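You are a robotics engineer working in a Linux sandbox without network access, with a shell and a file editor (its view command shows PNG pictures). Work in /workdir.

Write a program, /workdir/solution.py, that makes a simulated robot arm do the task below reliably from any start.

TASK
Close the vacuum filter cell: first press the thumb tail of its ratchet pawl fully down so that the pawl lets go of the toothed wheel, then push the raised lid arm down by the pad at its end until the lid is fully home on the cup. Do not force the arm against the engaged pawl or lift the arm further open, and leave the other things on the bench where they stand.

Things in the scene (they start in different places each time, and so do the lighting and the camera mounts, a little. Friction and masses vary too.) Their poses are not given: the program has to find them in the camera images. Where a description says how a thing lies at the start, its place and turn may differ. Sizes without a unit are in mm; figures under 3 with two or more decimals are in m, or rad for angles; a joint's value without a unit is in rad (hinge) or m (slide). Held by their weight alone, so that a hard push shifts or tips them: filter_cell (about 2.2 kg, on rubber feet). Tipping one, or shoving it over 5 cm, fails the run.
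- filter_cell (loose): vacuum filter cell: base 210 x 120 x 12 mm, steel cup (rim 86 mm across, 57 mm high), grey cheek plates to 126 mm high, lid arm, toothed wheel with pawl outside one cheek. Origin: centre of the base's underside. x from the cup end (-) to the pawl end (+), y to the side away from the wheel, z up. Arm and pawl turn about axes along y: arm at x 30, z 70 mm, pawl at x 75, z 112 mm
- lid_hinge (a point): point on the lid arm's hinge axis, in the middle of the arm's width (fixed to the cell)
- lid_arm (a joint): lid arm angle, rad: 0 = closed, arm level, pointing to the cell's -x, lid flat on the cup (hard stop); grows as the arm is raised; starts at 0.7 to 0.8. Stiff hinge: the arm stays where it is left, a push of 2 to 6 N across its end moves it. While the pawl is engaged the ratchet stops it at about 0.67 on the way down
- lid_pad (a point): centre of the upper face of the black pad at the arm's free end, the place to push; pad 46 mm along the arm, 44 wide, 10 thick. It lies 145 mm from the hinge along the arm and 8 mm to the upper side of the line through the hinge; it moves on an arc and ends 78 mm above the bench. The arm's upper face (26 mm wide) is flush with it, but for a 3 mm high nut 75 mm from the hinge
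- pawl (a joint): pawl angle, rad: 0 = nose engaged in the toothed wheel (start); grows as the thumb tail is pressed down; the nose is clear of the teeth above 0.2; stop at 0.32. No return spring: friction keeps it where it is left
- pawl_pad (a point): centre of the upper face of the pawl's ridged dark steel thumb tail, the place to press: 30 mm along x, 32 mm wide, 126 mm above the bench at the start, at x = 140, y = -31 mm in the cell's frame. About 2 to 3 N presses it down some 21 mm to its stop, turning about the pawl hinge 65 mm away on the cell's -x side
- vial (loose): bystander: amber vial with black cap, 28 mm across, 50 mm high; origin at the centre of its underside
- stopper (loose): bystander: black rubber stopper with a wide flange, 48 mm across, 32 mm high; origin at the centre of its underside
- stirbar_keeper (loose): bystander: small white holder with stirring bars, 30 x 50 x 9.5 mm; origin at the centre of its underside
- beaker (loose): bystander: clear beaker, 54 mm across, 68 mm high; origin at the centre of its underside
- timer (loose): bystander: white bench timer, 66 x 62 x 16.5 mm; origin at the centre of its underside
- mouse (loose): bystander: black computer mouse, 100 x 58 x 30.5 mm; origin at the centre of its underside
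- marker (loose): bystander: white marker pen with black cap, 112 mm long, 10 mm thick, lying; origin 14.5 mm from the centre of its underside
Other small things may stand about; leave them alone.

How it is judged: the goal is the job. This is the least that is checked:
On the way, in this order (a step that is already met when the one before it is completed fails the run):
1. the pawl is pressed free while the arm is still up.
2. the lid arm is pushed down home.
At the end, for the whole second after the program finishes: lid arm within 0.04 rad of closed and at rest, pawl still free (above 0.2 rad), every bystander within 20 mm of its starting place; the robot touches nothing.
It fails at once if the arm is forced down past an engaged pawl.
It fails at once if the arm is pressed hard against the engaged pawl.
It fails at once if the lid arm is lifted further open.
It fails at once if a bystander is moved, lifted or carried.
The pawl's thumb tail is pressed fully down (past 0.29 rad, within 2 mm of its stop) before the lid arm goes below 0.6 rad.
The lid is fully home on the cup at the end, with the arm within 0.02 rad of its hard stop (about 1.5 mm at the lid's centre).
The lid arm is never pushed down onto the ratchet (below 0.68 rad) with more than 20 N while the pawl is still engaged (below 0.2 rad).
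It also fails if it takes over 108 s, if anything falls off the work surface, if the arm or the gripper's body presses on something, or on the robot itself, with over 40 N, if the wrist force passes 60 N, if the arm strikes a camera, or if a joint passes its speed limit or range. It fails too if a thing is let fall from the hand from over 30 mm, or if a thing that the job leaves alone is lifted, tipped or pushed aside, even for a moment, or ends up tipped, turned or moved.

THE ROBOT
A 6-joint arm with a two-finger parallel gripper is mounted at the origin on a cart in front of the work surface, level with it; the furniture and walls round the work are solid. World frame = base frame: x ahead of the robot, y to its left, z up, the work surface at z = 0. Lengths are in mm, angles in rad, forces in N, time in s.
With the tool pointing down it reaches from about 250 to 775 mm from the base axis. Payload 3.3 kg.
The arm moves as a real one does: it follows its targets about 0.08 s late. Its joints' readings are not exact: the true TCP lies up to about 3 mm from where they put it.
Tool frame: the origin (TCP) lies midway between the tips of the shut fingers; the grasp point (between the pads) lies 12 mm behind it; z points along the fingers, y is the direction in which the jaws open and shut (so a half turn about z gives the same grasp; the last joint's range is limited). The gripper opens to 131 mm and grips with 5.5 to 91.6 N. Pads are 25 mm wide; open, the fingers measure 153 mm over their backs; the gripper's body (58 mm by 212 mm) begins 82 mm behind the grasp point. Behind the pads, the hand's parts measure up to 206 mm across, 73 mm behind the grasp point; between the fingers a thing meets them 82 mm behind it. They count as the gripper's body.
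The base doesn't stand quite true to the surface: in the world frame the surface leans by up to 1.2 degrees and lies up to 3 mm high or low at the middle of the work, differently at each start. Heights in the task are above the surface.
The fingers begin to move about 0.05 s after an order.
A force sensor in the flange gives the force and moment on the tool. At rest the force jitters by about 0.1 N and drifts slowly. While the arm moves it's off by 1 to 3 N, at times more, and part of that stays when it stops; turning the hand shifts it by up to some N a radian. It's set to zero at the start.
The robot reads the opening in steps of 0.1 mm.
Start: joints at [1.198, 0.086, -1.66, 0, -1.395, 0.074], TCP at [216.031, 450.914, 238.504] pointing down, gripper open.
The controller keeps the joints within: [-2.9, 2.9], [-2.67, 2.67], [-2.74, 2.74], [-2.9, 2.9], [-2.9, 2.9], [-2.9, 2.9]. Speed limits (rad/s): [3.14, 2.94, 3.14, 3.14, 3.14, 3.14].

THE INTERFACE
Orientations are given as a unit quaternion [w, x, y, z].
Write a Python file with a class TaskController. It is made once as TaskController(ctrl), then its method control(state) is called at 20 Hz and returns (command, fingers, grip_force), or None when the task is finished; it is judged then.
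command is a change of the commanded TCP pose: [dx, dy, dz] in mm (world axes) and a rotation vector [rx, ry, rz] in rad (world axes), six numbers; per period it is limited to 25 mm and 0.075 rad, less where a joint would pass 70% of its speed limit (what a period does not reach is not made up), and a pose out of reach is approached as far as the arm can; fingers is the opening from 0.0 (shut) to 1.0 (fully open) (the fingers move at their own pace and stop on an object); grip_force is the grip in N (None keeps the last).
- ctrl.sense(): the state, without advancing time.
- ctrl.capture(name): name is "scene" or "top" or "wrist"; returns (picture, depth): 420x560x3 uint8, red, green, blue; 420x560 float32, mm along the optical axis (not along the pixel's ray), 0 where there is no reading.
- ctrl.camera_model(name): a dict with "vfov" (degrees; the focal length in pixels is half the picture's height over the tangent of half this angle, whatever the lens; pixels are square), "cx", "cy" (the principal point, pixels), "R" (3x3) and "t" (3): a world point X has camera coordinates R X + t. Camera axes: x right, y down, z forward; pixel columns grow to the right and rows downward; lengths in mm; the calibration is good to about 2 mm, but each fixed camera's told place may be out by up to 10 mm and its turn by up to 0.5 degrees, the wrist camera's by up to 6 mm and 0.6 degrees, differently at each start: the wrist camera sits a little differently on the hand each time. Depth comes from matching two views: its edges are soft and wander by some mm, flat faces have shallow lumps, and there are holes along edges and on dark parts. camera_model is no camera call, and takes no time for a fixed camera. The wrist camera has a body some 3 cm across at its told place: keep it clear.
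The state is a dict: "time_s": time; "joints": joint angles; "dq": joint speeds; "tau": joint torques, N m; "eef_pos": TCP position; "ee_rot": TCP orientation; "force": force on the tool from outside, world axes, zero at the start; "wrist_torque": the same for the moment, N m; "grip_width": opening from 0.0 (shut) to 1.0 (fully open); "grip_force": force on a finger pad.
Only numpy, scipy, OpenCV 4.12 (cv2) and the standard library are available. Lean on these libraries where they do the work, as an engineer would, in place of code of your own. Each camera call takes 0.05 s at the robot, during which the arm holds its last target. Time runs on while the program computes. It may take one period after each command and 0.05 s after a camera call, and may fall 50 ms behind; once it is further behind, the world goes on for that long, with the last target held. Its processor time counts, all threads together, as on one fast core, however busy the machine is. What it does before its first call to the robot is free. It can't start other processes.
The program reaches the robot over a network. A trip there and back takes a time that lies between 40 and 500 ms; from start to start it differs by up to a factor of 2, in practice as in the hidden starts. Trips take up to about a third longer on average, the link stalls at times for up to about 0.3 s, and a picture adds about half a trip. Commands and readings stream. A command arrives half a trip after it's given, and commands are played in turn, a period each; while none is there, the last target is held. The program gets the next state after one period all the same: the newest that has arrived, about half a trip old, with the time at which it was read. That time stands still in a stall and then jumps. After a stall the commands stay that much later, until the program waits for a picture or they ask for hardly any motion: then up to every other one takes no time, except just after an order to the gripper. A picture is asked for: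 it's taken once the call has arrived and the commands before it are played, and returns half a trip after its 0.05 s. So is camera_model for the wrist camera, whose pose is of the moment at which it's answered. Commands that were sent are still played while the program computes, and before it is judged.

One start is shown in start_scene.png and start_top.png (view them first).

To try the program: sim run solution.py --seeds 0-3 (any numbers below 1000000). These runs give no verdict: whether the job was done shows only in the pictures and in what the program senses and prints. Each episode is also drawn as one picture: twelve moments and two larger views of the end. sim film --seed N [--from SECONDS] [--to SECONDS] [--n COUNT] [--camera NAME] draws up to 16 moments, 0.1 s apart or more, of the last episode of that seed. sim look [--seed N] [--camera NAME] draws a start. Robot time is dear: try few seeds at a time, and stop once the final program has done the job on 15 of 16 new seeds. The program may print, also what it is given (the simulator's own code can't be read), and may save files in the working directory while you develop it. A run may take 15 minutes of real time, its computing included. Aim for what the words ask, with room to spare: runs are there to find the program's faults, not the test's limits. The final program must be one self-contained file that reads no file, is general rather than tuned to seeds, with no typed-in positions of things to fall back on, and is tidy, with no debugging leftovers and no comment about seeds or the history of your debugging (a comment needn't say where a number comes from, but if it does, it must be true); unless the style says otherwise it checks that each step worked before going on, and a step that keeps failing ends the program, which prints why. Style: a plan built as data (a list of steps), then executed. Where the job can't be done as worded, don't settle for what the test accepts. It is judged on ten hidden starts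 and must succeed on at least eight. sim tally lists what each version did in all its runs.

View /workdir/start_scene.png

View /workdir/start_top.png

```bash
cd /workdir; ls -la; sim --help; sim run --help; sim look --help; sim film --help; python3 -c "import cv2,scipy,numpy;print(cv2.__version__,scipy.__version__,numpy.__version__)"; nproc
```

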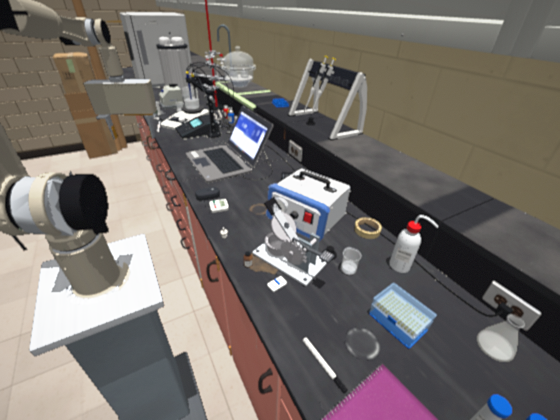

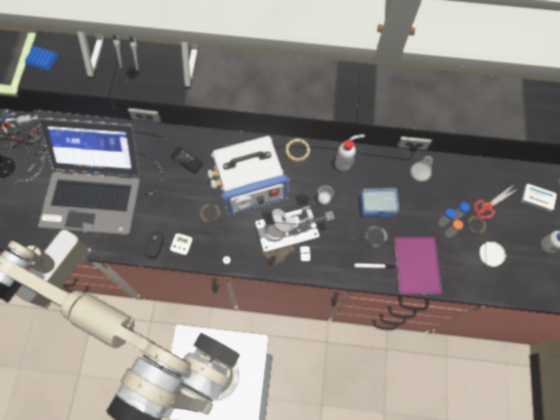

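```text
total 580
drwxr-xr-x  3 agent agent   4096 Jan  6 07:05 .
drwxr-xr-x 23 root  root    4096 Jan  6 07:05 ..
drwxr-xr-x  2 agent agent   4096 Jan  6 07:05 pics
-rw-r--r--  1 agent agent 324989 Jan  1  1970 start_scene.png
-rw-r--r--  1 agent agent 251456 Jan  1  1970 start_top.png
usage: sim [-h] {run,look,film,tally} ...

positional arguments:
  {run,look,film,tally}

options:
  -h, --help            show this help message and exit
usage: sim run [-h] [--seeds SEEDS] [--film] program

positional arguments:
  program

options:
  -h, --help     show this help message and exit
  --seeds SEEDS
  --film
usage: sim look [-h] [--seed SEED] [--camera CAMERA]

options:
  -h, --help       show this help message and exit
  --seed SEED
  --camera CAMERA
usage: sim film [-h] [--seed SEED] [--from START] [--to STOP] [--n N]
                [--camera CAMERA]

options:
  -h, --help       show this help message and exit
  --seed SEED
  --from START
  --to STOP
  --n N
  --camera CAMERA
4.12.0 1.16.1 2.3.5
4
```

```bash
cd /workdir; for s in 0 1 2 3 4 5 6 7; do sim look --seed $s --camera top; done; sim look --seed 0 --camera wrist; sim look --seed 0; ls -la pics; sim tally
```

```text
picture: /workdir/pics/look_1.png
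picture: /workdir/pics/look_2.png
picture: /workdir/pics/look_3.png
picture: /workdir/pics/look_4.png
picture: /workdir/pics/look_5.png
picture: /workdir/pics/look_6.png
picture: /workdir/pics/look_7.png
picture: /workdir/pics/look_8.png
picture: /workdir/pics/look_9.png
picture: /workdir/pics/look_10.png
total 2684
drwxr-xr-x 2 agent agent   4096 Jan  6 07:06 .
drwxr-xr-x 3 agent agent   4096 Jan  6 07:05 ..
-rw-r--r-- 1 agent agent 259008 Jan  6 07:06 look_1.png
-rw-r--r-- 1 agent agent 312723 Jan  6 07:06 look_10.png
-rw-r--r-- 1 agent agent 258119 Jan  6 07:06 look_2.png
-rw-r--r-- 1 agent agent 260240 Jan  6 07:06 look_3.png
-rw-r--r-- 1 agent agent 258507 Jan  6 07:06 look_4.png
-rw-r--r-- 1 agent agent 255904 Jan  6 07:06 look_5.png
-rw-r--r-- 1 agent agent 258843 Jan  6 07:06 look_6.png
-rw-r--r-- 1 agent agent 259445 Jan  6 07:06 look_7.png
-rw-r--r-- 1 agent agent 256394 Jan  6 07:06 look_8.png
-rw-r--r-- 1 agent agent 335176 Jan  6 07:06 look_9.png
no runs yet
```

```bash
cd /workdir; python3 -c "
import cv2,numpy as np
im=[cv2.imread(f'pics/look_{i}.png') for i in range(1,9)]
print(im[0].shape)
c=[cv2.resize(i[130:310,170:410],None,fx=2,fy=2,interpolation=cv2.INTER_CUBIC) for i in im]
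cv2.imwrite('/tmp/m.png',np.vstack([np.hstack(c[:4]),np.hstack(c[4:])]))"
```

View /tmp/m.png

View /workdir/pics/look_9.png

```text
(420, 560, 3)
```

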